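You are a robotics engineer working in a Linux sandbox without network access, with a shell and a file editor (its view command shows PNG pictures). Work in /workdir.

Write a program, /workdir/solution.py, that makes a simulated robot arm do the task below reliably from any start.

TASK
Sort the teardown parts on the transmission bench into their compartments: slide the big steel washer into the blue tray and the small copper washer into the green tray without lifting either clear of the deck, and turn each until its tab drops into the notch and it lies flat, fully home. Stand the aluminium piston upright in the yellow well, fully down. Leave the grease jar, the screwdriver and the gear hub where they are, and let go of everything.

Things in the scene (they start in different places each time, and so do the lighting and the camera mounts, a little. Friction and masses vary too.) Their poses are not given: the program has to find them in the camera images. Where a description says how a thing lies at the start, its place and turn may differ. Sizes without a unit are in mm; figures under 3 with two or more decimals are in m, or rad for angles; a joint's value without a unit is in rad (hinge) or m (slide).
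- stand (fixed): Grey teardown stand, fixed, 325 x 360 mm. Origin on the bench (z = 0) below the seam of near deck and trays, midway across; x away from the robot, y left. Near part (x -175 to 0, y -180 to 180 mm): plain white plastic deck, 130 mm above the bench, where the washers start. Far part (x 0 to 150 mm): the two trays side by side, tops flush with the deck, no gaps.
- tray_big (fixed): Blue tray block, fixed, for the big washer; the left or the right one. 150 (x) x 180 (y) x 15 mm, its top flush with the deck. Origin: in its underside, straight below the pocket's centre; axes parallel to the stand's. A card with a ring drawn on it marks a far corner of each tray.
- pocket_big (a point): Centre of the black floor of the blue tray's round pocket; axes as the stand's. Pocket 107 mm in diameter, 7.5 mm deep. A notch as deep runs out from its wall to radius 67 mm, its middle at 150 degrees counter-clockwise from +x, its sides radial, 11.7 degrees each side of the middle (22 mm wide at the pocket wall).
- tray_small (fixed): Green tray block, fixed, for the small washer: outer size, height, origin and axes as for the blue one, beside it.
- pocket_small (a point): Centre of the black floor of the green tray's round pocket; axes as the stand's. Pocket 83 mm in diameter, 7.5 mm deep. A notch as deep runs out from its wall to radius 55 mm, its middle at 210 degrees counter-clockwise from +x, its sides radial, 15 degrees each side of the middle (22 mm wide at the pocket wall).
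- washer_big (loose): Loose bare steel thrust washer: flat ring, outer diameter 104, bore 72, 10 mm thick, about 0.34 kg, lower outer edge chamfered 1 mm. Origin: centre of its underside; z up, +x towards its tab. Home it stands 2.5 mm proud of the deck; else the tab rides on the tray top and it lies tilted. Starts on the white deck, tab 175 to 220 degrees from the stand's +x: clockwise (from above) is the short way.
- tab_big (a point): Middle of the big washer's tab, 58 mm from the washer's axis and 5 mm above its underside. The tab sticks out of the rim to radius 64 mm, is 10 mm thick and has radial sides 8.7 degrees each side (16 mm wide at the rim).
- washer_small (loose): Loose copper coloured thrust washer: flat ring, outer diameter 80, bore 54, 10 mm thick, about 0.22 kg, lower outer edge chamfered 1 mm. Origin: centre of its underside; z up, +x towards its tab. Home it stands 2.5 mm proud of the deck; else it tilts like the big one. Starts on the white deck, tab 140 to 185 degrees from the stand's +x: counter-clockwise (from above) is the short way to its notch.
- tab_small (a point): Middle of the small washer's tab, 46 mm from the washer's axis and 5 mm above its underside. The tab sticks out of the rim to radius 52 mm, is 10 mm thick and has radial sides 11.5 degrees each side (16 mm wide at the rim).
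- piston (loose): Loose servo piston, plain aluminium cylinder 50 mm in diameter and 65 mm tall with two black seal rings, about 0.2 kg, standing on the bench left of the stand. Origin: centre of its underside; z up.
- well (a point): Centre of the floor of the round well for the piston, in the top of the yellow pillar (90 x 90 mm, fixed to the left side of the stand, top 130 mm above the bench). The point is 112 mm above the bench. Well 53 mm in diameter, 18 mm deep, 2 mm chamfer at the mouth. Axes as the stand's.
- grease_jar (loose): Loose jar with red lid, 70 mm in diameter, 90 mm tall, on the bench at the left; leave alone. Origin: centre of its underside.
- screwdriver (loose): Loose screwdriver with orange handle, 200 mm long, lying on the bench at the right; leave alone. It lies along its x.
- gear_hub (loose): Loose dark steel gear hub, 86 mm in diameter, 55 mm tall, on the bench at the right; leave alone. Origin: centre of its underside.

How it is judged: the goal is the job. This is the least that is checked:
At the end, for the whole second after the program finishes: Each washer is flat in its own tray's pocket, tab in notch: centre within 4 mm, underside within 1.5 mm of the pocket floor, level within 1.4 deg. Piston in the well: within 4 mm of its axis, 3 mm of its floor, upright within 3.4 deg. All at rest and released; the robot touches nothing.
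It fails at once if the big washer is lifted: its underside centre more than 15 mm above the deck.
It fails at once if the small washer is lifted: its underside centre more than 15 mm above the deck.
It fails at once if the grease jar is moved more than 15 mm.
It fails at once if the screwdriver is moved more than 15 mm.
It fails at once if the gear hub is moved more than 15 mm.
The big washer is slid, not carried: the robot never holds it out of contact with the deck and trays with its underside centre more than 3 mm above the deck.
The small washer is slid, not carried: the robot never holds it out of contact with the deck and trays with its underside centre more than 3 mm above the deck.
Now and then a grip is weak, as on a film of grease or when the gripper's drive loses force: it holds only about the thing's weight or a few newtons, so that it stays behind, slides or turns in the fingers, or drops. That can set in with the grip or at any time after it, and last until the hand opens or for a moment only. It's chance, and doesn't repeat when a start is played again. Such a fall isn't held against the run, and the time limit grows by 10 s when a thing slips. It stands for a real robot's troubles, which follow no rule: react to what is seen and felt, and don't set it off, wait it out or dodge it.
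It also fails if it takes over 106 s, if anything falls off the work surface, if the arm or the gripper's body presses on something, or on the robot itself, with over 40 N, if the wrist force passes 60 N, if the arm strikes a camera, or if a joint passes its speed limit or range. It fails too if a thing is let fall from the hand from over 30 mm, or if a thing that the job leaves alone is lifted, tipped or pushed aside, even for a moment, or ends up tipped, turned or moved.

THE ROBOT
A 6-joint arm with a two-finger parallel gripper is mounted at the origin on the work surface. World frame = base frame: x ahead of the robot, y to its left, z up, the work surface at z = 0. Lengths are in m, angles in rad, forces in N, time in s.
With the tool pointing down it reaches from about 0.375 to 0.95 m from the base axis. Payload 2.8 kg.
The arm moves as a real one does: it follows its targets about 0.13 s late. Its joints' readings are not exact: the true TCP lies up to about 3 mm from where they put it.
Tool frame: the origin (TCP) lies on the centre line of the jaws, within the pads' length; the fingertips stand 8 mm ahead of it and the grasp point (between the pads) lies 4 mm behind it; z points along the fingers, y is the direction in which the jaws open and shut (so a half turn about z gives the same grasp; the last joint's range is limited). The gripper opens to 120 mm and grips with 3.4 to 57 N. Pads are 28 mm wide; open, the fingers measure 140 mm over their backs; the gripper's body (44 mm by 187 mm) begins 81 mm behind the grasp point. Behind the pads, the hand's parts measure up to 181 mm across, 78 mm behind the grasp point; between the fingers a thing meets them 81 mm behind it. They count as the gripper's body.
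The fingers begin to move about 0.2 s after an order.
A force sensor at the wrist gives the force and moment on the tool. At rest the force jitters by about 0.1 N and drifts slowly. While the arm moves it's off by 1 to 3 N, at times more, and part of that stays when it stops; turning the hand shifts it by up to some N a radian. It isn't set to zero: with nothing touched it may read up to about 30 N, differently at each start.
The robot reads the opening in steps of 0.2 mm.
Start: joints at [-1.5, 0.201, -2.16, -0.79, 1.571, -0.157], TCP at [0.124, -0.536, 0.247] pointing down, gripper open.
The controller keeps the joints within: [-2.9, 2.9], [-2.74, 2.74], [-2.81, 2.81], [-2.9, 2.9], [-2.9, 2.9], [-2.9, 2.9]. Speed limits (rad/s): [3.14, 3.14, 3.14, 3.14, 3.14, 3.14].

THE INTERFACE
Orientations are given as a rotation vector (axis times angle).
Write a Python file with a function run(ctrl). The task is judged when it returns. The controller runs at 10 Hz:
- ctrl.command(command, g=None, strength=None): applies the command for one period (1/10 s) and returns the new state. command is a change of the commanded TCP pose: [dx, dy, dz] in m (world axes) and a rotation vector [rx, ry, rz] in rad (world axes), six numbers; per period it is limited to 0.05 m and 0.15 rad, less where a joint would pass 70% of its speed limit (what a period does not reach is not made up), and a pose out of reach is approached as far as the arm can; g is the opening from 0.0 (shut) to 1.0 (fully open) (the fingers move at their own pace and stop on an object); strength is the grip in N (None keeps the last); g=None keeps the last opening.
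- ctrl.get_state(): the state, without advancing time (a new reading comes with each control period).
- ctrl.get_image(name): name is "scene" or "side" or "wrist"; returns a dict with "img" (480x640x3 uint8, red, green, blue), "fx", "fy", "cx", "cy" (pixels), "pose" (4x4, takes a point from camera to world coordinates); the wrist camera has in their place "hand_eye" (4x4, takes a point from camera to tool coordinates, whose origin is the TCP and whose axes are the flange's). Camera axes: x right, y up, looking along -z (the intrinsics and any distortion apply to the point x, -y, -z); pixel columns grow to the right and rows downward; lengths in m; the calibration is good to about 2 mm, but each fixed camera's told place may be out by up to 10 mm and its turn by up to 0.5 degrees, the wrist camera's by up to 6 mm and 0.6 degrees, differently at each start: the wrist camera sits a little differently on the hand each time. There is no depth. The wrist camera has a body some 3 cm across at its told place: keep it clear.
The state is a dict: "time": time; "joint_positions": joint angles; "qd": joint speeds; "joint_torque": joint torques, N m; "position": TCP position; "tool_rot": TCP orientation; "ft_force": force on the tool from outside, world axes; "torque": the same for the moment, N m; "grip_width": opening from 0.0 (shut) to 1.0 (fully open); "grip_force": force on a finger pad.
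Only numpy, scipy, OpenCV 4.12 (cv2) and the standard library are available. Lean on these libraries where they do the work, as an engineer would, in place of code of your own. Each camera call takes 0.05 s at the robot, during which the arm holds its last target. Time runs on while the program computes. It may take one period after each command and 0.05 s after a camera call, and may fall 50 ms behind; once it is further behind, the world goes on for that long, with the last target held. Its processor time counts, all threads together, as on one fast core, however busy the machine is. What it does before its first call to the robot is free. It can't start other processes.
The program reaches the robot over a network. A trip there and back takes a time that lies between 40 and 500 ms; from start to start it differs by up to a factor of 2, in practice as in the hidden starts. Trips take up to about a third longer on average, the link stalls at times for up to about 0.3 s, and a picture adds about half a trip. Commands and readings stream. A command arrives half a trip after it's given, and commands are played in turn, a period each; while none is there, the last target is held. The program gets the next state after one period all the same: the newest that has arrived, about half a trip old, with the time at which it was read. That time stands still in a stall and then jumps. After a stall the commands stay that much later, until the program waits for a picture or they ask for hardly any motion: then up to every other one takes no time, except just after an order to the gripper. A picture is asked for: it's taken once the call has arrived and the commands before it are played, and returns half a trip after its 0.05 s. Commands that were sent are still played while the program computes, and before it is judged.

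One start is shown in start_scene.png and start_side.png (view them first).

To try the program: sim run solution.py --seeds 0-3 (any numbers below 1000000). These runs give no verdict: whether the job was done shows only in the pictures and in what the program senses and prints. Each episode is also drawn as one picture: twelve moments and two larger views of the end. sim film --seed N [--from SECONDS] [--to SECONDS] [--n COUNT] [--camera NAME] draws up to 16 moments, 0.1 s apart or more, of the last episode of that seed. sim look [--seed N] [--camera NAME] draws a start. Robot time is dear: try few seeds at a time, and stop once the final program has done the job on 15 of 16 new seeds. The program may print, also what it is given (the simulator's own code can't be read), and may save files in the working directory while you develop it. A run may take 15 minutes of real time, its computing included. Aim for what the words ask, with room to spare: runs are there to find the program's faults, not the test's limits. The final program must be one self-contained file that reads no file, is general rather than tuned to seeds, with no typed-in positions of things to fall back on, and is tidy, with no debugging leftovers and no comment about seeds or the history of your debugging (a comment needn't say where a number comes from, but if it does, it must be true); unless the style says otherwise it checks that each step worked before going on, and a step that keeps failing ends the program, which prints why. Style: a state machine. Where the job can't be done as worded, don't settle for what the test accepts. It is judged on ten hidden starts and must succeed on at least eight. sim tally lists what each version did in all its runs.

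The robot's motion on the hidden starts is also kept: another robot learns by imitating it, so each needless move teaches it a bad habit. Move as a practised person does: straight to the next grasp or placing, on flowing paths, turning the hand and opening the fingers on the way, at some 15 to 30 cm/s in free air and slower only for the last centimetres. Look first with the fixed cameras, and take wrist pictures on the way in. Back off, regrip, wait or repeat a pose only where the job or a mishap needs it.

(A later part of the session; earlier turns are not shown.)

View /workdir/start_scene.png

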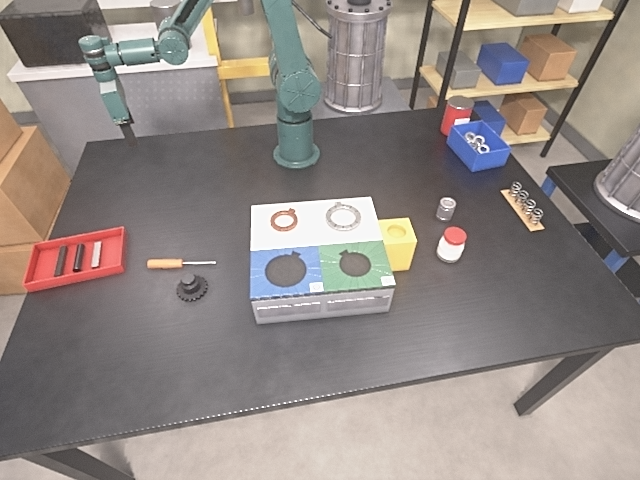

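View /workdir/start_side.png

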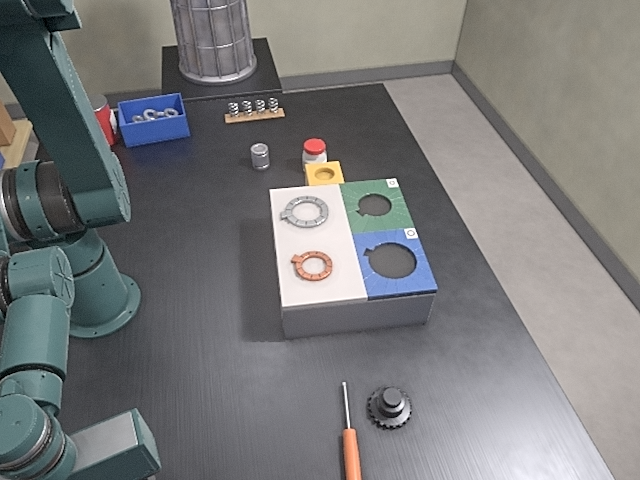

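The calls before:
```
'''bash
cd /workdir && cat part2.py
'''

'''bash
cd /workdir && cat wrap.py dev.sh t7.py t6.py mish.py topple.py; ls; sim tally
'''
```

```text


# ------------------------------------------------------------------------------------ moving

def bezier(*controls, count=120):
    """A smooth path from the first control point to the last."""
    return BPoly(np.array(controls, float)[:, None], [0, 1])(np.linspace(0, 1, count))


def hand_pose(position, yaw, lean=0.0):
    """A pose is (x, y, z, yaw, lean, rock); see hand_rotation."""
    return np.r_[position, yaw, lean, 0.0]


def hand_rotation(pose):
    """The tool points down with its x axis along `yaw`; `lean` tips the hand that way, about the line of the jaws,
    and `rock` tips it back towards the robot."""
    return Rotation.from_euler("y", -pose[5]) * Rotation.from_euler("ZYX", [pose[3], pose[4], np.pi])


def raised(pose, height):
    """The pose, brought up to at least the given height."""
    return np.r_[pose[:2], max(pose[2], height), pose[3:]]


def backed(pose, distance):
    """The pose, drawn back along the fingers."""
    return np.r_[pose[:3] + distance * tipped(pose[4], pose[3]), pose[3:]]


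def slow_end(path, stretch, slow, fast):
    """Speeds for a path that ends slowly."""
    return np.where(np.linalg.norm(path[:, :3] - path[-1, :3], axis=1) < stretch, slow, fast)


def clipped(vector, limit):
    return vector * min(1.0, limit / (np.linalg.norm(vector) + 1e-12))


class Arm:
    """Streams smooth motions. Poses are in the stand's frame."""

    CRUISE, ACCELERATION = 0.28, 0.7
    TURN_LEVER = 0.2            # a turn of one radian counts as a move of this length
    REACH = (0.39, 0.93)
    WRIST_HEIGHT = 0.25         # roughly, from the TCP back to the wrist joints
    WRIST_RANGE = 2.7

    def __init__(self, ctrl, eyes):
        self.ctrl, self.eyes = ctrl, eyes
        self.state = ctrl.get_state()
        x_axis = Rotation.from_rotvec(self.state["tool_rot"]).apply([1, 0, 0])
        self.target = hand_pose(START_TCP, np.arctan2(x_axis[1], x_axis[0]))
        self.sent_position, self.sent_rotation = self.target[:3], hand_rotation(self.target)
        self.order = (None, None)

    def to_world(self, poses):
        poses = np.array(poses, float)
        poses[..., :3] = apply(self.eyes.stand, poses[..., :3])
        poses[..., 3] += self.eyes.stand_yaw
        return poses

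    @property
    def pose(self):
        """The commanded pose."""
        position = apply(np.linalg.inv(self.eyes.stand), self.target[:3])
        return np.r_[position, self.target[3] - self.eyes.stand_yaw, self.target[4:]]

    @property
    def position(self):
        """The measured place of the TCP."""
        return apply(np.linalg.inv(self.eyes.stand), self.state["position"])

    @property
    def opening(self):
        return self.state["grip_width"] * MAX_OPENING

    def can_reach(self, pose):
        """Whether the wrist is within reach, and the last joint can make up the yaw that the base's turn leaves."""
        world = self.to_world(pose)
        x, y = backed(world, self.WRIST_HEIGHT)[:2]
        return (abs(np.arctan2(y, x) - world[3]) < self.WRIST_RANGE - abs(world[4]) / 2
                and self.REACH[0] - 0.015 < np.hypot(x, y) < self.REACH[1])

    def fingers(self, opening, strength=None):
        """Order the fingers to an opening; the order goes out with the next command."""
        self.order = (opening / MAX_OPENING, strength)

    def step(self, target):
        """One period towards a pose in the world frame, within what one command may ask."""
        move = clipped(target[:3] - self.sent_position, 0.04)
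        turn = clipped((hand_rotation(target) * self.sent_rotation.inv()).as_rotvec(), 0.145)
        self.state = self.ctrl.command(np.r_[move, turn], *self.order)
        self.target = target
        self.sent_position, self.sent_rotation = self.sent_position + move, Rotation.from_rotvec(turn) * self.sent_rotation

    def hold(self, periods):
        for _ in range(periods):
            self.step(self.target)

    def take_stock(self, state):
        """With the arm at rest: if it is far from its commands, some were cut short, so go by its readings."""
        self.state, rotation = state, Rotation.from_rotvec(state["tool_rot"])
        astray = (np.linalg.norm(state["position"] - self.sent_position) > 8 * MM
                  or (rotation * self.sent_rotation.inv()).magnitude() > 4 * DEG)
        if astray and np.abs(state["qd"]).max() < 0.01:
            self.sent_position, self.sent_rotation = np.array(state["position"]), rotation

    def timed(self, path, speeds):
        """The path's pose for each period, at the given speed(s) and with gentle changes of speed."""
        scale = [1] * 3 + [self.TURN_LEVER] * 3
        along = np.r_[0, np.cumsum(np.linalg.norm(np.diff(path, axis=0) * scale, axis=1) + 1e-9)]
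        marks = np.linspace(0, along[-1], 300)
        squared = np.interp(marks, along, np.broadcast_to(speeds, len(path))) ** 2
        squared[[0, -1]] = 0
        speeds = np.sqrt(np.min(squared + 2 * self.ACCELERATION * abs(marks - marks[:, None]), axis=1))
        times = np.r_[0, np.cumsum(2 * np.diff(marks) / (speeds[1:] + speeds[:-1]))]
        ticks = np.interp(np.linspace(0, times[-1], int(np.ceil(times[-1] / PERIOD)) + 1)[1:], times, marks)
        return np.stack([np.interp(ticks, along, column) for column in path.T], 1)

    def follow(self, path, speeds=CRUISE, limit=25.0, readings=2, watch=None, arrive=0.0):
        """Follow a path and, if `arrive` is given, wait briefly for the readings to come that near its end.

        Returns False if `watch()` came true, or if the force on the tool changed by more than `limit` for
        so many `readings` in a row; then the arm goes back to where it first felt that.
        """
        targets = self.timed(self.to_world(path), speeds)
        resting, pressed = np.array(self.state["ft_force"]), []
        for i, target in enumerate([*targets, *[targets[-1]] * (8 if arrive else 0)]):
            if i >= len(targets) and np.linalg.norm(self.state["position"] - target[:3]) < arrive:
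                break
            self.step(target)
            force = np.linalg.norm(self.state["ft_force"] - resting)
            pressed = pressed + [np.array(self.state["position"])] if force > limit else []
            if len(pressed) >= readings:
                self.target = np.r_[pressed[0], self.target[3:]]
                self.hold(3)
                return False
            if watch and watch():
                return False
        return True

    def route(self, goal, height):
        """One curve that rises towards `height` first and keeps out of the arm's inner reach."""
        start = self.pose
        above = raised(start, height)
        path = bezier(start, above, above, goal) if above[2] > start[2] else bezier(start, goal)
        world = self.to_world(path)[:, :3] * (1, 1, 0)
        nearest = world[np.linalg.norm(world, axis=1).argmin()]
        outward = nearest * max(0.0, self.REACH[0] / np.linalg.norm(nearest) - 1)
        path[:, :3] += np.outer(np.sin(np.linspace(0, np.pi, len(path))), outward @ self.eyes.stand[:3, :3])
        return path


# ---------------------------------------------------------------------------------- planning

def bore_opening(washer, play):
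    """The opening at which the corners of the fingers' backs stand `play` inside the bore."""
    return 2 * (np.sqrt((washer.bore - play) ** 2 - FINGER_HALF_WIDTH ** 2) - FINGER_THICKNESS)


def washer_discs(washer, centre, angle):
    """Discs (centre, radius) that cover a washer and its tab, or its pocket and notch."""
    tab = (washer.radius + washer.tab_radius) / 2 * heading(angle)[:2]
    return [(centre[..., :2], washer.pocket_radius), (centre[..., :2] + tab, 0.014)]


def plan_tow(washer, seen, goal, obstacles):
    """The shortest gentle curve (x, y) to the pocket that stays on the deck and clear of the obstacles' discs."""
    start, goal = seen.position[:2], goal[:2]
    bends = around(0.0, 0.12, 0.02)[:, :2]
    share = np.linspace(0, 1, 120)[:, None]
    tracks = start + share * (goal - start) + 2 * share * (1 - share) * bends[:, None]
    gaps = [np.linalg.norm(centres - other, axis=-1) - radius - other_radius
            for centres, radius in washer_discs(washer, tracks, seen.angle) for other, other_radius in obstacles]
    gaps += [HALF_WIDTH - abs(tracks[..., 1]) - washer.bore, tracks[..., 0] - DECK_NEAR - washer.bore]
    room = np.min(gaps, axis=(0, 2))
    lengths = np.linalg.norm(np.diff(tracks, axis=1), axis=2).sum(1)
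    best = np.argmax(5 * np.minimum(room, 0.015) - lengths - 0.01 * np.linalg.norm(bends, axis=1))
    if room[best] < 0:
        raise Failure(f"there is no free way to slide the {washer.name} to its pocket")
    return tracks[best]


def hand_points(opening):
    """Points on the fingers, the hand, the camera and the wrist, in the tool frame."""
    sides, back = np.array([-1, 0, 1]), opening / 2 + FINGER_THICKNESS
    return np.vstack([grid(FINGER_HALF_WIDTH * sides, (-back, back), np.linspace(FINGERTIP, -0.08, 6)),
                      grid(HAND_HALF_SIZE[0] * sides, span(HAND_HALF_SIZE[1], HAND_HALF_SIZE[1] / 6), (-0.082, -0.12)),
                      grid((0.05, 0.095), (-0.01, 0.03), (-0.135, -0.175)),
                      grid(0.05 * sides, 0.05 * sides, (-0.18, -0.24, -0.3))])


def clearance(points, well, jar):
    """How near the points come to the bench, the stand, the pillar or the jar."""
    from_jar = np.hypot(np.maximum(np.linalg.norm(points[:, :2] - jar[:2], axis=1) - JAR_RADIUS, 0),
                        np.maximum(points[:, 2] - JAR_HEIGHT, 0))
    return np.min([4 * points[:, 2], box_distance(points, *STAND_BOX), box_distance(points, *pillar_box(well)), from_jar])


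# ----------------------------------------------------------------------------------- the job

class Job:
    """The state machine. Each state does one step, checks it, and returns the next state."""

    TRIES = 4
    GLIMPSED, SEEN, CONFIRMED = 0.15, 0.35, 0.5     # scores that a sighting must reach
    UPRIGHT = 4 * DEG

    # Heights of the TCP.
    CLEAR_Z = DECK_Z + 0.045
    LOOK_Z = DECK_Z + 0.065
    SEARCH_Z = DECK_Z + 0.16
    TOW_Z = DECK_Z + FINGERTIP + 3.5 * MM
    TURN_Z = DECK_Z + FINGERTIP - 1.5 * MM
    HOME_Z = DECK_Z + FINGERTIP - 4.5 * MM
    CARRY_Z = DECK_Z + FINGERTIP + PISTON_HEIGHT + 5 * MM   # clears the stand even if the piston slides down

    ENTRY_PLAY, TOW_PLAY, GRIP_PLAY = 5 * MM, 0.3 * MM, -8 * MM
    ROCK, ROCK_RISE, PAST_SEAM = 2.5 * DEG, 1.6 * MM, 8 * MM
    LAST_TURN = 10 * DEG
    WASHER_GRIP, PISTON_GRIP = 10.0, 30.0
    PISTON_OPENING = 0.076
    SINKING_DRIFT = 0.8 * MM                    # the arm creeps outwards by this while it goes down slowly

    def __init__(self, ctrl):
        self.eyes = Eyes(ctrl)
        self.arm = Arm(ctrl, self.eyes)
        self.setbacks = Counter()
        self.washers, self.to_do = {}, []
        self.piston = self.jar = None

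    def run(self):
        state = self.survey
        while state:
            state = state()

    def retry(self, state, reason):
        self.setbacks[reason] += 1
        if self.setbacks[reason] >= self.TRIES:
            raise Failure(f"{reason}, {self.TRIES} times")
        print(f"Trying again: {reason}.")
        return state

    def look(self, settle=3):
        """A wrist picture, once the arm has caught up with its commands."""
        self.arm.hold(settle)
        parts = [drum(seen.position, washer.radius + 3 * MM, WASHER_THICKNESS) for washer, seen in self.washers.items()]
        if self.piston.position[2] > DECK_Z:
            parts.append(drum(self.piston.position - PISTON_HEIGHT / 2 * UP, PISTON_RADIUS, PISTON_HEIGHT))
        view = self.eyes.wrist_view(parts)
        self.arm.take_stock(view.state)
        return view

    def survey(self):
        """Find everything with the fixed cameras, and choose the order that makes the shorter way."""
        views = self.eyes.fixed_views()
        if not self.eyes.find_stand(views):
            return self.retry(self.survey, "the stand was not found")
        self.washers = self.eyes.find_washers(views)
        if min(seen.score for seen in self.washers.values()) < self.GLIMPSED:
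            return self.retry(self.survey, "a washer was not found")
        self.jar = self.eyes.find_jar(views)
        if self.jar is None:
            return self.retry(self.survey, "the jar, which the hand must keep clear of, was not found")
        self.piston = self.eyes.find_piston(views, self.jar)
        if self.piston.score < self.GLIMPSED:
            return self.retry(self.survey, "the piston was not found")

        def way(order):
            stops = [self.arm.pose[:3]]
            for washer in order:
                stops += [self.washers[washer].position, self.eyes.pockets[washer]]
            return np.linalg.norm(np.diff(stops + [self.piston.position], axis=0), axis=1).sum()

        self.to_do = min([BIG, SMALL], [SMALL, BIG], key=way)
        return self.approach_washer

    # The washers.

    @property
    def washer(self):
        return self.to_do[0]

    def over_washer(self, z):
        """The hand over the washer's centre, turned so that the camera sees the tab beside the fingers."""
        seen = self.washers[self.washer]
        poses = [hand_pose(np.r_[seen.position[:2], z], share * wrap(seen.angle + np.pi / 2)) for share in np.linspace(1, 0, 30)]
        return next(filter(self.arm.can_reach, poses), poses[0])

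    def move_over_deck(self, goal, opening):
        """Go to a pose above the deck, setting the fingers once they are out of the parts."""
        def set_fingers():
            if self.arm.pose[2] > DECK_Z + 0.025:
                self.arm.fingers(opening)

        return self.arm.follow(self.arm.route(goal, max(goal[2], self.LOOK_Z)), watch=set_fingers)

    def approach_washer(self):
        washer = self.washer
        if not self.move_over_deck(self.over_washer(self.LOOK_Z), bore_opening(washer, self.ENTRY_PLAY)):
            return self.retry(self.approach_washer, "the hand met something on the way to a washer")
        view = self.look()
        expected = self.washers[washer]
        on_deck = expected.position[0] < TRAY_FAR / 3
        seen = self.eyes.measure_washer(view, washer, expected, 0.021, level=on_deck)
        if view.score < self.SEEN or seen.score < self.SEEN:
            return self.retry(self.approach_washer, f"the wrist camera did not find the {washer.name}")
        self.washers[washer] = seen
        return self.enter_bore

    def enter_bore(self):
        goal = self.over_washer(self.TOW_Z)
        path = bezier(self.arm.pose, raised(goal, self.CLEAR_Z), goal)
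        if not self.arm.follow(path, slow_end(path, 0.012, 0.06, Arm.CRUISE), limit=12):
            return self.retry(self.approach_washer, f"the fingers missed the bore of the {self.washer.name}")
        return self.tow_washer

    def tow_washer(self):
        """Slide the washer to its pocket.

        Its leading rim would catch at the seam, so up to there the fingers grip the bore and rock the washer
< truncated lines 323-342 >
...re_opening(washer, self.GRIP_PLAY if grip else self.TOW_PLAY), self.WASHER_GRIP)

        set_fingers()
        self.arm.hold(2)
        arrived = self.arm.follow(path, slow_end(path, 0.018, 0.04, np.where(abs(rim) < 0.012, 0.1, 0.16)), watch=set_fingers)
        self.washers[washer].position = np.r_[self.arm.pose[:2], DECK_Z]
        return self.turn_washer if arrived else self.leave_bore(f"the {washer.name} caught on the way")

    def leave_bore(self, reason):
        self.arm.fingers(bore_opening(self.washer, self.ENTRY_PLAY))
        self.arm.hold(4)
        return self.retry(self.approach_washer, reason)

    def turning_path(self, turn, centre, grip):
        """Turn the washer about its `centre` while bringing that to the middle of the pocket; `grip` is the TCP's place."""
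        start, share = self.arm.pose, np.linspace(0, 1, 60)
        turn = next((part for part in turn * share[::-1] if self.arm.can_reach(start + (0, 0, 0, part, 0, 0))), 0.0)
        path = np.tile(start, (len(share), 1))
        lever = (grip - centre) * (1, 1, 0)
        shift = np.outer(share, self.eyes.pockets[self.washer] - centre)
        path[:, :2] += (shift + Rotation.from_rotvec(np.outer(share * turn, UP)).apply(lever) - lever)[:, :2]
        path[:, 3] += share * turn
        self.washers[self.washer].position[:2] = self.eyes.pockets[self.washer][:2]
        self.washers[self.washer].angle += turn
        return path

    def turn_washer(self):
        """With the fingers spread in the bore, turn the tab to just short of the notch and see how the washer lies."""
        washer = self.washer
        turn = wrap(washer.notch_angle - self.washers[washer].angle)
        self.arm.fingers(bore_opening(washer, self.GRIP_PLAY))
        self.arm.hold(1)
        if abs(turn) > self.LAST_TURN:
            here = self.arm.pose[:3]
            self.arm.follow(self.turning_path(turn - np.sign(turn) * self.LAST_TURN, here, here))
        seen = self.eyes.measure_washer(self.look(), washer, self.washers[washer], 4.5 * MM, level=False)
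        if seen.score < self.SEEN or abs(self.arm.opening - bore_opening(washer, 0.0)) > 6 * MM:
            return self.leave_bore(f"the {washer.name} is not on the fingers")
        self.washers[washer] = seen
        return self.seat_washer

    def seat_washer(self):
        """Turn the rest of the way and follow the tab down into the notch."""
        washer, seen = self.washer, self.washers[self.washer]
        path = self.turning_path(wrap(washer.notch_angle - seen.angle), seen.position + WASHER_THICKNESS / 2 * seen.axis,
                                 self.arm.position)
        left = abs(path[:, 3] - path[-1, 3])
        path[1:, 2] = np.interp(left[1:], [0, 5 * DEG], [self.HOME_Z, self.TURN_Z])
        self.arm.follow(path, np.where(left < 5 * DEG, 0.045, Arm.CRUISE))
        return self.check_washer

    def check_washer(self):
        """Let go, and see whether the washer lies home."""
        washer = self.washer
        self.arm.fingers(bore_opening(washer, self.ENTRY_PLAY))
        seen = self.eyes.measure_washer(self.look(4), washer, self.washers[washer], 4.5 * MM, level=False)
        if seen.score < self.SEEN:
            return self.leave_bore(f"the {washer.name} was not seen in its pocket")
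        self.washers[washer] = seen
        offset = seen.position - self.eyes.pockets[washer]
        if (np.hypot(*offset[:2]) < 3 * MM and offset[2] < 2.5 * MM and seen.tilt < 2.3 * DEG
                and abs(wrap(seen.angle - washer.notch_angle)) < 6 * DEG):
            self.to_do.pop(0)
            return self.approach_washer if self.to_do else self.approach_piston
        self.arm.follow(bezier(self.arm.pose, self.over_washer(self.TURN_Z)))
        self.arm.fingers(bore_opening(washer, self.GRIP_PLAY))
        self.arm.hold(3)
        return self.retry(self.turn_washer, f"the {washer.name} is not home")

    # The piston.

    @property
    def piston_home(self):
        return self.eyes.well + PISTON_HEIGHT / 2 * UP

    def outward(self, point):
        """The direction away from the robot's base at a point."""
        x, y, _ = apply(self.eyes.stand, point)
        return heading(np.arctan2(y, x) - self.eyes.stand_yaw)

    def plan_grasp(self):
        """The deepest grasp, with the least turning, that leaves the hand room.

        A fallen piston is taken with the hand leaning towards its top, so that leaning back stands it up.
        """
        piston, now, points = self.piston, self.arm.pose, hand_points(self.PISTON_OPENING)
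        tilt, towards = np.arccos(piston.axis[2].clip(-1, 1)), np.arctan2(piston.axis[1], piston.axis[0])
        if piston.tilt < self.UPRIGHT:
            options = grid([0.010, 0.018, 0.026], now[3] + span(np.pi, 10 * DEG), [0.0])
        else:
            leans = tilt / 2 + span(10 * DEG, 10 * DEG)
            options = np.vstack([grid([0.012, 0.018], [towards + halves * np.pi], leans * (-1) ** halves) for halves in range(-2, 3)])
        best, best_merit = None, -np.inf
        for height, yaw, lean in options:
            pose = backed(hand_pose(piston.position + height * piston.axis, yaw, lean), GRASP_POINT)
            if self.arm.can_reach(pose):
                room = clearance(pose[:3] + hand_rotation(pose).apply(points), self.eyes.well, self.jar)
                merit = 4 * min(room, 0.02) - height - 0.01 * abs(yaw - now[3]) - 0.05 * abs(abs(lean) - tilt / 2)
                if room > 4 * MM and merit > best_merit:
                    best, best_merit = pose, merit
        if best is None:
            raise Failure("there is no room to grip the piston where it is")
        return best

    def approach_piston(self):
        expected = self.piston
        hover = hand_pose(expected.position + 0.08 * UP, self.plan_grasp()[3])
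        if not self.move_over_deck(raised(hover, self.CLEAR_Z), self.PISTON_OPENING):
            return self.retry(self.approach_piston, "the hand met something on the way to the piston")
        view, places = self.look(), around(expected.position, 0.024, 2 * MM)
        if expected.tilt < self.UPRIGHT:
            found = [self.eyes.measure_piston(view, places)]
        else:
            found = [self.eyes.measure_piston(view, places, end * expected.axis, MM, 6 * DEG) for end in (1, -1)]
        if np.linalg.norm(expected.position - self.piston_home) < 0.03:
            found.append(self.eyes.measure_piston(view, *poses_in_well(self.eyes.well), 3 * MM, 6 * DEG))
        seen = max(found, key=lambda sighting: sighting.score)
        if seen.score < self.CONFIRMED:
            return self.retry(self.search_piston, "the wrist camera did not find the piston")
        self.piston = seen
        return self.grip_piston

    def piston_gone(self):
        """Whether the opening is other than the piston's width."""
        return abs(self.arm.opening - 2 * PISTON_RADIUS) > 4 * MM

    def grip_piston(self):
        grasp = self.plan_grasp()
        path = bezier(self.arm.pose, raised(backed(grasp, 0.05), self.arm.pose[2] - 0.02), backed(grasp, 0.05), grasp)
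        if not self.arm.follow(path, slow_end(path, 0.015, 0.08, Arm.CRUISE), limit=12):
            return self.retry(self.search_piston, "the hand met something on the way down to the piston")
        self.arm.fingers(0.0, self.PISTON_GRIP)
        for _ in range(15):
            self.arm.hold(1)
            if not self.piston_gone() and self.arm.state["grip_force"] > self.PISTON_GRIP / 2:
                return self.carry_piston if self.piston.tilt < self.UPRIGHT else self.stand_piston
        self.arm.fingers(self.PISTON_OPENING)
        self.arm.hold(4)
        return self.retry(self.approach_piston, "the fingers got no firm hold of the piston")

    def upright_pose(self, middle, yaw, tcp):
        """The hand pose that holds the piston upright with its middle at `middle`; `tcp` is where the hand is now."""
        now, axis = self.arm.pose, self.piston.axis
        tilt = np.arctan2(axis @ heading(now[3]), axis[2]) if self.piston.tilt > self.UPRIGHT else 0.0
        goal = hand_pose(middle, yaw, now[4] - tilt)
        goal[:3] += (hand_rotation(goal) * hand_rotation(now).inv()).apply(tcp - self.piston.position)
        return goal

    def plan_placing(self, middle, tcp):
        """The upright pose at `middle` that is within reach with the least turning."""
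        yaws = self.arm.pose[3] + np.array(sorted(span(np.pi, 10 * DEG), key=abs))
        goal = next(filter(self.arm.can_reach, (self.upright_pose(middle, yaw, tcp) for yaw in yaws)), None)
        if goal is None:
            raise Failure("the arm cannot reach the place for the piston")
        return goal

    def carry_piston(self):
        """Carry the piston to just short of the well, so that no joint has to reverse for the last correction."""
        start = self.arm.pose[:3]
        middle = np.r_[self.eyes.well[:2], self.CARRY_Z - (start[2] - self.piston.position[2])]
        sideways = np.cross(UP, self.outward(middle))
        middle += 5 * MM * np.sign((start - middle) @ sideways) * sideways
        goal = self.plan_placing(middle, start)
        if not self.arm.follow(self.arm.route(goal, self.CARRY_Z), watch=self.piston_gone):
            return self.interrupted_carry()
        self.piston = Sighting(middle, UP)
        return self.sight_well

    def sight_well(self):
        """Over the well, see how the piston sits in the fingers: as it was gripped, or slid, or turned."""
        view = self.look(4)
        if self.piston_gone():
            return self.lost_piston
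        expected, yaw = self.piston.position + view.tcp - self.arm.pose[:3], self.arm.pose[3]
        along, tilt, drop = grid(span(0.012, 2 * MM), span(40 * DEG, 5 * DEG), np.arange(-0.028, 0.012, 4 * MM)).T
        as_gripped = self.eyes.measure_piston(view, around(expected, 3 * MM, MM))
        moved = self.eyes.measure_piston(view, expected + np.outer(along, heading(yaw)) + np.outer(drop, UP),
                                         tipped(tilt, yaw), 2 * MM, 2 * DEG)
        seen = moved if moved.score > as_gripped.score + 0.08 else as_gripped
        if seen.score < self.SEEN:
            return self.retry(self.stand_piston, "the piston was not seen in the fingers")
        self.piston = seen
        if seen.tilt > self.UPRIGHT:
            return self.retry(self.stand_piston, "the piston has turned in the fingers")
        return self.insert_piston

    def insert_piston(self):
        """Lower the piston, slowest where its foot passes the mouth of the well, and feel that it goes down."""
        start = self.arm.pose
        goal = self.upright_pose(self.piston_home - 0.5 * MM * UP - self.SINKING_DRIFT * self.outward(start[:3]), start[3], self.arm.position)
        mouth = goal[2] + DECK_Z - WELL_FLOOR_Z
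        above = raised(goal, mouth + 0.012)
        path = np.vstack([bezier(start, raised(above, start[2]), above), bezier(above, goal)])
        speeds = np.interp(path[:, 2] - mouth, [-0.010, -0.006, 0.003, 0.010, 0.03], [0.035, 0.02, 0.02, 0.05, Arm.CRUISE])
        self.arm.follow(path, speeds, limit=4, readings=1, watch=self.piston_gone, arrive=4 * MM)
        if self.piston_gone():
            return self.lost_piston
        if self.arm.position[2] > goal[2] + 6 * MM:
            back = raised(goal, start[2])
            self.arm.follow(bezier(self.arm.pose, back), limit=np.inf)
            self.piston = Sighting(self.piston_home + back[:3] - goal[:3], UP)
            return self.retry(self.sight_well, "the piston caught at the mouth of the well")
        self.piston = Sighting(self.piston_home, UP)
        return self.release_piston

    def let_go(self):
        self.arm.fingers(self.PISTON_OPENING)
        self.arm.hold(3)
        start = self.arm.pose
        self.arm.follow(bezier(start, backed(start, 0.06)), limit=np.inf)

    def release_piston(self):
        self.let_go()
        return self.check_piston

    def check_piston(self):
        seen = self.eyes.measure_piston(self.look(), around(self.piston_home, 3 * MM, 1.5 * MM, np.arange(-0.002, 0.02, 2 * MM)),
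                                        UP, 2 * MM)
        offset = seen.position - self.piston_home
        if seen.score > self.SEEN and np.hypot(*offset[:2]) < 4 * MM and offset[2] < 6 * MM:
            return None
        return self.retry(self.search_piston, "the piston does not stand in the well")

    # Mishaps with the piston.

    def interrupted_carry(self):
        if self.piston_gone():
            return self.lost_piston
        raise Failure("the piston met something unforeseen on its way")

    def lost_piston(self):
        """The piston left the fingers. If the hand has hardly left the place, it is likely to stand there still."""
        self.arm.fingers(self.PISTON_OPENING)
        left_behind = self.piston.position[2] < DECK_Z and np.linalg.norm(self.arm.position - self.piston.position) < 0.09
        return self.retry(self.approach_piston if left_behind else self.search_piston, "the piston slipped from the fingers")

    def search_piston(self):
        """Lift the hand out of the way and look for the piston with all the cameras."""
        self.arm.fingers(self.PISTON_OPENING)
        start = self.arm.pose
        self.arm.follow(self.arm.route(raised(hand_pose(start[:3], start[3]), self.SEARCH_Z), self.LOOK_Z), limit=np.inf)
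        others = [drum(seen.position, washer.radius, WASHER_THICKNESS) for washer, seen in self.washers.items()]
        seen = self.eyes.find_fallen_piston(self.look(), start[:3], others + [drum(self.jar, JAR_RADIUS, JAR_HEIGHT)])
        if seen.score < 0.3 or np.linalg.norm((seen.position - self.jar)[:2]) < JAR_RADIUS + 0.015:
            return self.retry(self.search_piston, "the piston was not found after its fall")
        self.piston = seen
        in_well = seen.tilt < self.UPRIGHT and np.linalg.norm(seen.position - self.piston_home) < 8 * MM
        return self.check_piston if in_well else self.approach_piston

    def stand_piston(self):
        """Stand a piston that is not upright in the fingers on the empty deck, to take it anew from above."""
        middle = np.array([DECK_NEAR / 2, HALF_WIDTH / 2, DECK_Z + PISTON_HEIGHT / 2])
        goal = self.plan_placing(middle - 2 * MM * UP, self.arm.position)
        above = raised(goal, max(self.CARRY_Z, goal[2] + 0.03))
        if not self.arm.follow(self.arm.route(above, above[2]), watch=self.piston_gone):
            return self.interrupted_carry()
        self.arm.hold(3)
        path = bezier(above, goal)
        self.arm.follow(path, slow_end(path, 0.02, 0.025, 0.06), limit=5, readings=1, arrive=3 * MM)
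        self.let_go()
        self.piston = Sighting(middle, UP)
        return self.approach_piston


def run(ctrl):
    try:
        Job(ctrl).run()
        print("Done: both washers are home and the piston stands in its well.")
    except Failure as failure:
        print(f"Stopped: {failure}.")
```

```text


# ---- development recorder
import pickle as _pk, traceback as _tb
np.set_printoptions(precision=1,suppress=True,linewidth=200)
class _Rec:
    def __init__(s,c): s.c=c;s.log=[];s.pics=[];s.job=None;s.name=''
    def get_state(s):
        st=s.c.get_state()
        if s.pics and s.pics[-1][2] is None: s.pics[-1][2]=st
        return st
    def command(s,cmd,g=None,strength=None):
        if 'HOOK' in globals(): cmd,g,strength=HOOK(s,cmd,g,strength)
        st=s.c.command(cmd,g,strength);s.log.append((s.name,s.job.arm.target.copy(),g,st));return st
    def get_image(s,n):
        d=s.c.get_image(n);s.pics.append([n,d,None,s.name]);return d
_run=run
def run(ctrl):
    r=_Rec(ctrl);calls=[]
    def wrapm(name):
        f=getattr(Eyes,name)
        def g(self,*a,**k):
            x0=(self.x.copy(),self.covariance.copy());o=f(self,*a,**k)
            if name=='wrist_view':
                r.pics[-1].append((x0,self.x.copy(),o.to_camera,o.hidden.copy()))
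            else:
                calls.append((len(r.pics)-1,name,[getattr(x,'name',None) for x in a],vars(o).copy()))
                P=o.position-(self.well+PISTON_HEIGHT/2*UP if 'piston' in name else self.pockets[a[1]])
                print(f"  {ctrl.get_state()['time']:.1f} {r.name} {a[1].name if 'washer' in name else ''} rel",P*1e3,f"ang {(o.angle/DEG)%360:.1f} tilt {o.tilt/DEG:.1f} sc {o.score:.2f} tcp-obj",(a[0].tcp-o.position)*1e3,f"open {r.job.arm.opening*1e3:.1f} S",self.x[:3]*1e3, np.sort(a[0].evidence)[-2:]*100 if 'washer' in name else '')
            return o
        setattr(Eyes,name,g)
    for n in('wrist_view','measure_washer','measure_piston'):wrapm(n)
    j=r.job=Job(r);state=j.survey
    try:
        while state:
            r.name=state.__name__;state=state()
        print('DONE')
    except Failure as f: print('FAIL',f)
    except BaseException: print(_tb.format_exc()[-900:])
    k=int(r.pics[0][1]['img'].sum())%100000
    print('key',k,'H',j.eyes.x[6:9]*1e3,j.eyes.x[9:12]/DEG)
    _pk.dump((r.log,r.pics,calls,float(j.eyes.pockets[BIG][1])),open(f'data/r_{k}.pkl','wb'))
cat part1.py part2.py wrap.py $2 > dev.py; sim run dev.py --seeds $1
import sys
from rp import *
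def run(k):
    log,pics,calls,side=pickle.load(open(f'data/r_{k}.pkl','rb'))
    class C:
        def get_image(s,n):return [p for p in pics[s.i:] if p[0]==n][0][1]
        def get_state(s):return pics[s.i][2]
    c=C();c.i=0;e=Eyes(c);V=e.fixed_views();e.find_stand(V);W=e.find_washers(V);jar=e.find_jar(V);P=e.find_piston(V,jar);print(k,'fixed',P.position*1e3,round(P.score,2))
    for i,p in enumerate(pics):
        if p[0]!='wrist':continue
        v=View(p[1],None,None);_,e.x,v.to_camera,v.hidden=p[4];c.i=i;st=p[3]
        cl=[Sighting(**x[3]) for x in calls if x[0]==i];tcp=apply(np.linalg.inv(e.stand),p[2]['position']);T=Rotation.from_rotvec(p[2]['tool_rot']).apply([0,1,0]);yaw=np.arctan2(T[1],T[0])+np.pi/2-e.x[5]
        t=time.process_time();R=[]
        if 'washer' in st: W[BIG if 'big' in [x for x in calls if x[0]==i][0][2][1] else SMALL]=cl[0];continue
        if st=='approach_piston':
            if cl[0].tilt<.1: R=[e.measure_piston(v,around(cl[0].position,.02,.002))]
            else: R=[e.measure_piston(v,around(cl[0].position,.02,.002),s*cl[0].axis,MM,6*DEG) for s in(1,-1)]
        if st=='check_piston': R=[e.measure_piston(v,around(e.well+.0325*UP,3*MM,1.5*MM,np.arange(-0.002,0.02,2*MM)),UP,2*MM)]
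        if st=='sight_well':
            ex=tcp-.006*UP;along,tilt,drop=grid(span(0.012,2*MM),span(40*DEG,5*DEG),np.arange(-0.024,0.012,4*MM)).T
            R=[e.measure_piston(v,around(ex,3*MM,MM)),e.measure_piston(v,around(ex,3*MM,1.5*MM,np.arange(-0.03,0.016,2*MM)),UP,2*MM),e.measure_piston(v,ex+np.outer(along,heading(yaw))+np.outer(drop,UP),tipped(tilt,yaw),2*MM,2*DEG)]
            for r in R:r.position=r.position-ex
        if st=='search_piston':
            R=[e.find_fallen_piston(v,tcp,[drum(jar,JAR_RADIUS,JAR_HEIGHT)]+[drum(s.position,w.radius,.01) for w,s in W.items()])];r=R[0];v.last=apply(v.to_camera,piston_outline(r.position,r.axis,v.eye)[0]);print('   ',np.sort([f.score for f in e.found])[::-1][:8]*100)
        print(' ',i,st,*[f"| {r.position*1e3} t{r.tilt/DEG:.1f} a{np.degrees(np.arctan2(r.axis[1],r.axis[0])):.0f} s{r.score:.2f}" for r in R],round(time.process_time()-t,2))
        im=draw(v,[(v.last,(0,255,0))],2,(170,130,470,430));cv2.putText(im,f'{k} {i} {st}',(5,25),0,.8,(0,255,255),2);O.append(cv2.resize(im,(400,400),interpolation=cv2.INTER_AREA))
O=[]
for k in sys.argv[1:]:run(k)
sheet(O,6,'m.png')
import pickle,sys,cv2,numpy as np
from dbg import sheet
O=[]
for k in sys.argv[1:]:
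    log,pics,calls,side=pickle.load(open(f'data/r_{k}.pkl','rb'))
    for i,p in enumerate(pics):
        if 'piston' in p[3] or 'well' in p[3]:
            im=p[1]['img'][...,::-1].copy()
            if p[0]!='wrist': im=cv2.resize(im[100:340,200:520],(640,480))
            cv2.putText(im,f'{k} {i} {p[3]}',(5,20),0,.7,(0,255,255),2);O.append(cv2.resize(im,(426,320),interpolation=cv2.INTER_AREA))
sheet(O,5,'m.png')

# development only: first turn of each washer with slack fingers; first insertion 4 mm off
_seen=set()
_turn=Job.turn_washer;_ins=Job.insert_piston
def turn_washer(self):
    if self.washer not in _seen:
        _seen.add(self.washer);self.GRIP_PLAY=1.0*MM
    return _turn(self)
_chk=Job.check_washer
def check_washer(self):
    self.GRIP_PLAY=Job.GRIP_PLAY;return _chk(self)
def insert_piston(self):
    if 'p' not in _seen:
        _seen.add('p');self.piston.position=self.piston.position+(-.002,.004,0)
    return _ins(self)
Job.turn_washer=turn_washer;Job.insert_piston=insert_piston;Job.check_washer=check_washer

_carry=Job.carry_piston
def carry_piston(self):
    if getattr(self,'done',0): return _carry(self)
    self.done=True
    s=self.arm.pose;g=s.copy();g[2]+=.004;g[4]=-1.0*(1 if int(self.jar[0]*1e3)%2 else -1)*.9
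    self.arm.follow(bezier(s,raised(s,s[2]+.02),g),limit=np.inf);self.arm.hold(2)
    self.arm.fingers(.08);self.arm.hold(6);self.arm.follow(bezier(g,raised(s,.12)),limit=np.inf)
    return self.search_piston
Job.carry_piston=carry_piston
_ff=Eyes.find_fallen_piston
def ff(self,*a):
    o=_ff(self,*a);print('fallen',o.position*1e3,o.axis*100,round(o.score,2));return o
Eyes.find_fallen_piston=ff
a.png
data
dbg.py
dev.py
dev.sh
lg.py
m.png
m2.png
mish.py
o.txt
p0.log
p0.txt
part1.py
part2.py
pics
probe0.py
probe1.py
rp.py
scene.png
side.png
start_scene.png
start_side.png
t1.py
t2.py
t3.py
t4.py
t5.py
t6.py
t7.py
topple.py
v.py
wrap.py
versions 1-1: 1 runs
version 2, probe0.py: 16 runs, on seeds 0-15; peak wrist force 0 N, highest fall 0 mm, largest shift of a thing to be left alone 0 mm
version 3, probe1.py: 1 runs, on seeds 0; peak wrist force 15 N, highest fall 0 mm, largest shift of a thing to be left alone 0 mm
version 4, dev.py: 1 runs, on seeds 0; peak wrist force 62 N, highest fall 0 mm, largest shift of a thing to be left alone 0 mm
version 5, dev.py: 1 runs, on seeds 0; peak wrist force 16 N, highest fall 1 mm, largest shift of a thing to be left alone 0 mm
version 6, dev.py: 4 runs, on seeds 0-3; peak wrist force 31 N, highest fall 1 mm, largest shift of a thing to be left alone 0 mm
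version 7, dev.py: 4 runs, on seeds 0-3; peak wrist force 50 N, highest fall 1 mm, largest shift of a thing to be left alone 0 mm
version 8, dev.py: 4 runs, on seeds 0-3; peak wrist force 54 N, highest fall 1 mm, largest shift of a thing to be left alone 0 mm
version 9, dev.py: 2 runs, on seeds 1,3; peak wrist force 34 N, highest fall 1 mm, largest shift of a thing to be left alone 0 mm
version 10, dev.py: 2 runs, on seeds 8,11; peak wrist force 14 N, highest fall 3 mm, largest shift of a thing to be left alone 1 mm
version 11, dev.py: 6 runs, on seeds 4-9; peak wrist force 16 N, highest fall 1 mm, largest shift of a thing to be left alone 0 mm
version 12, dev.py: 2 runs, on seeds 10,12; peak wrist force 28 N, highest fall 15 mm, largest shift of a thing to be left alone 0 mm
version 13, dev.py: 2 runs, on seeds 13,15; peak wrist force 22 N, highest fall 1 mm, largest shift of a thing to be left alone 0 mm
The program as it stands hasn't run.
```

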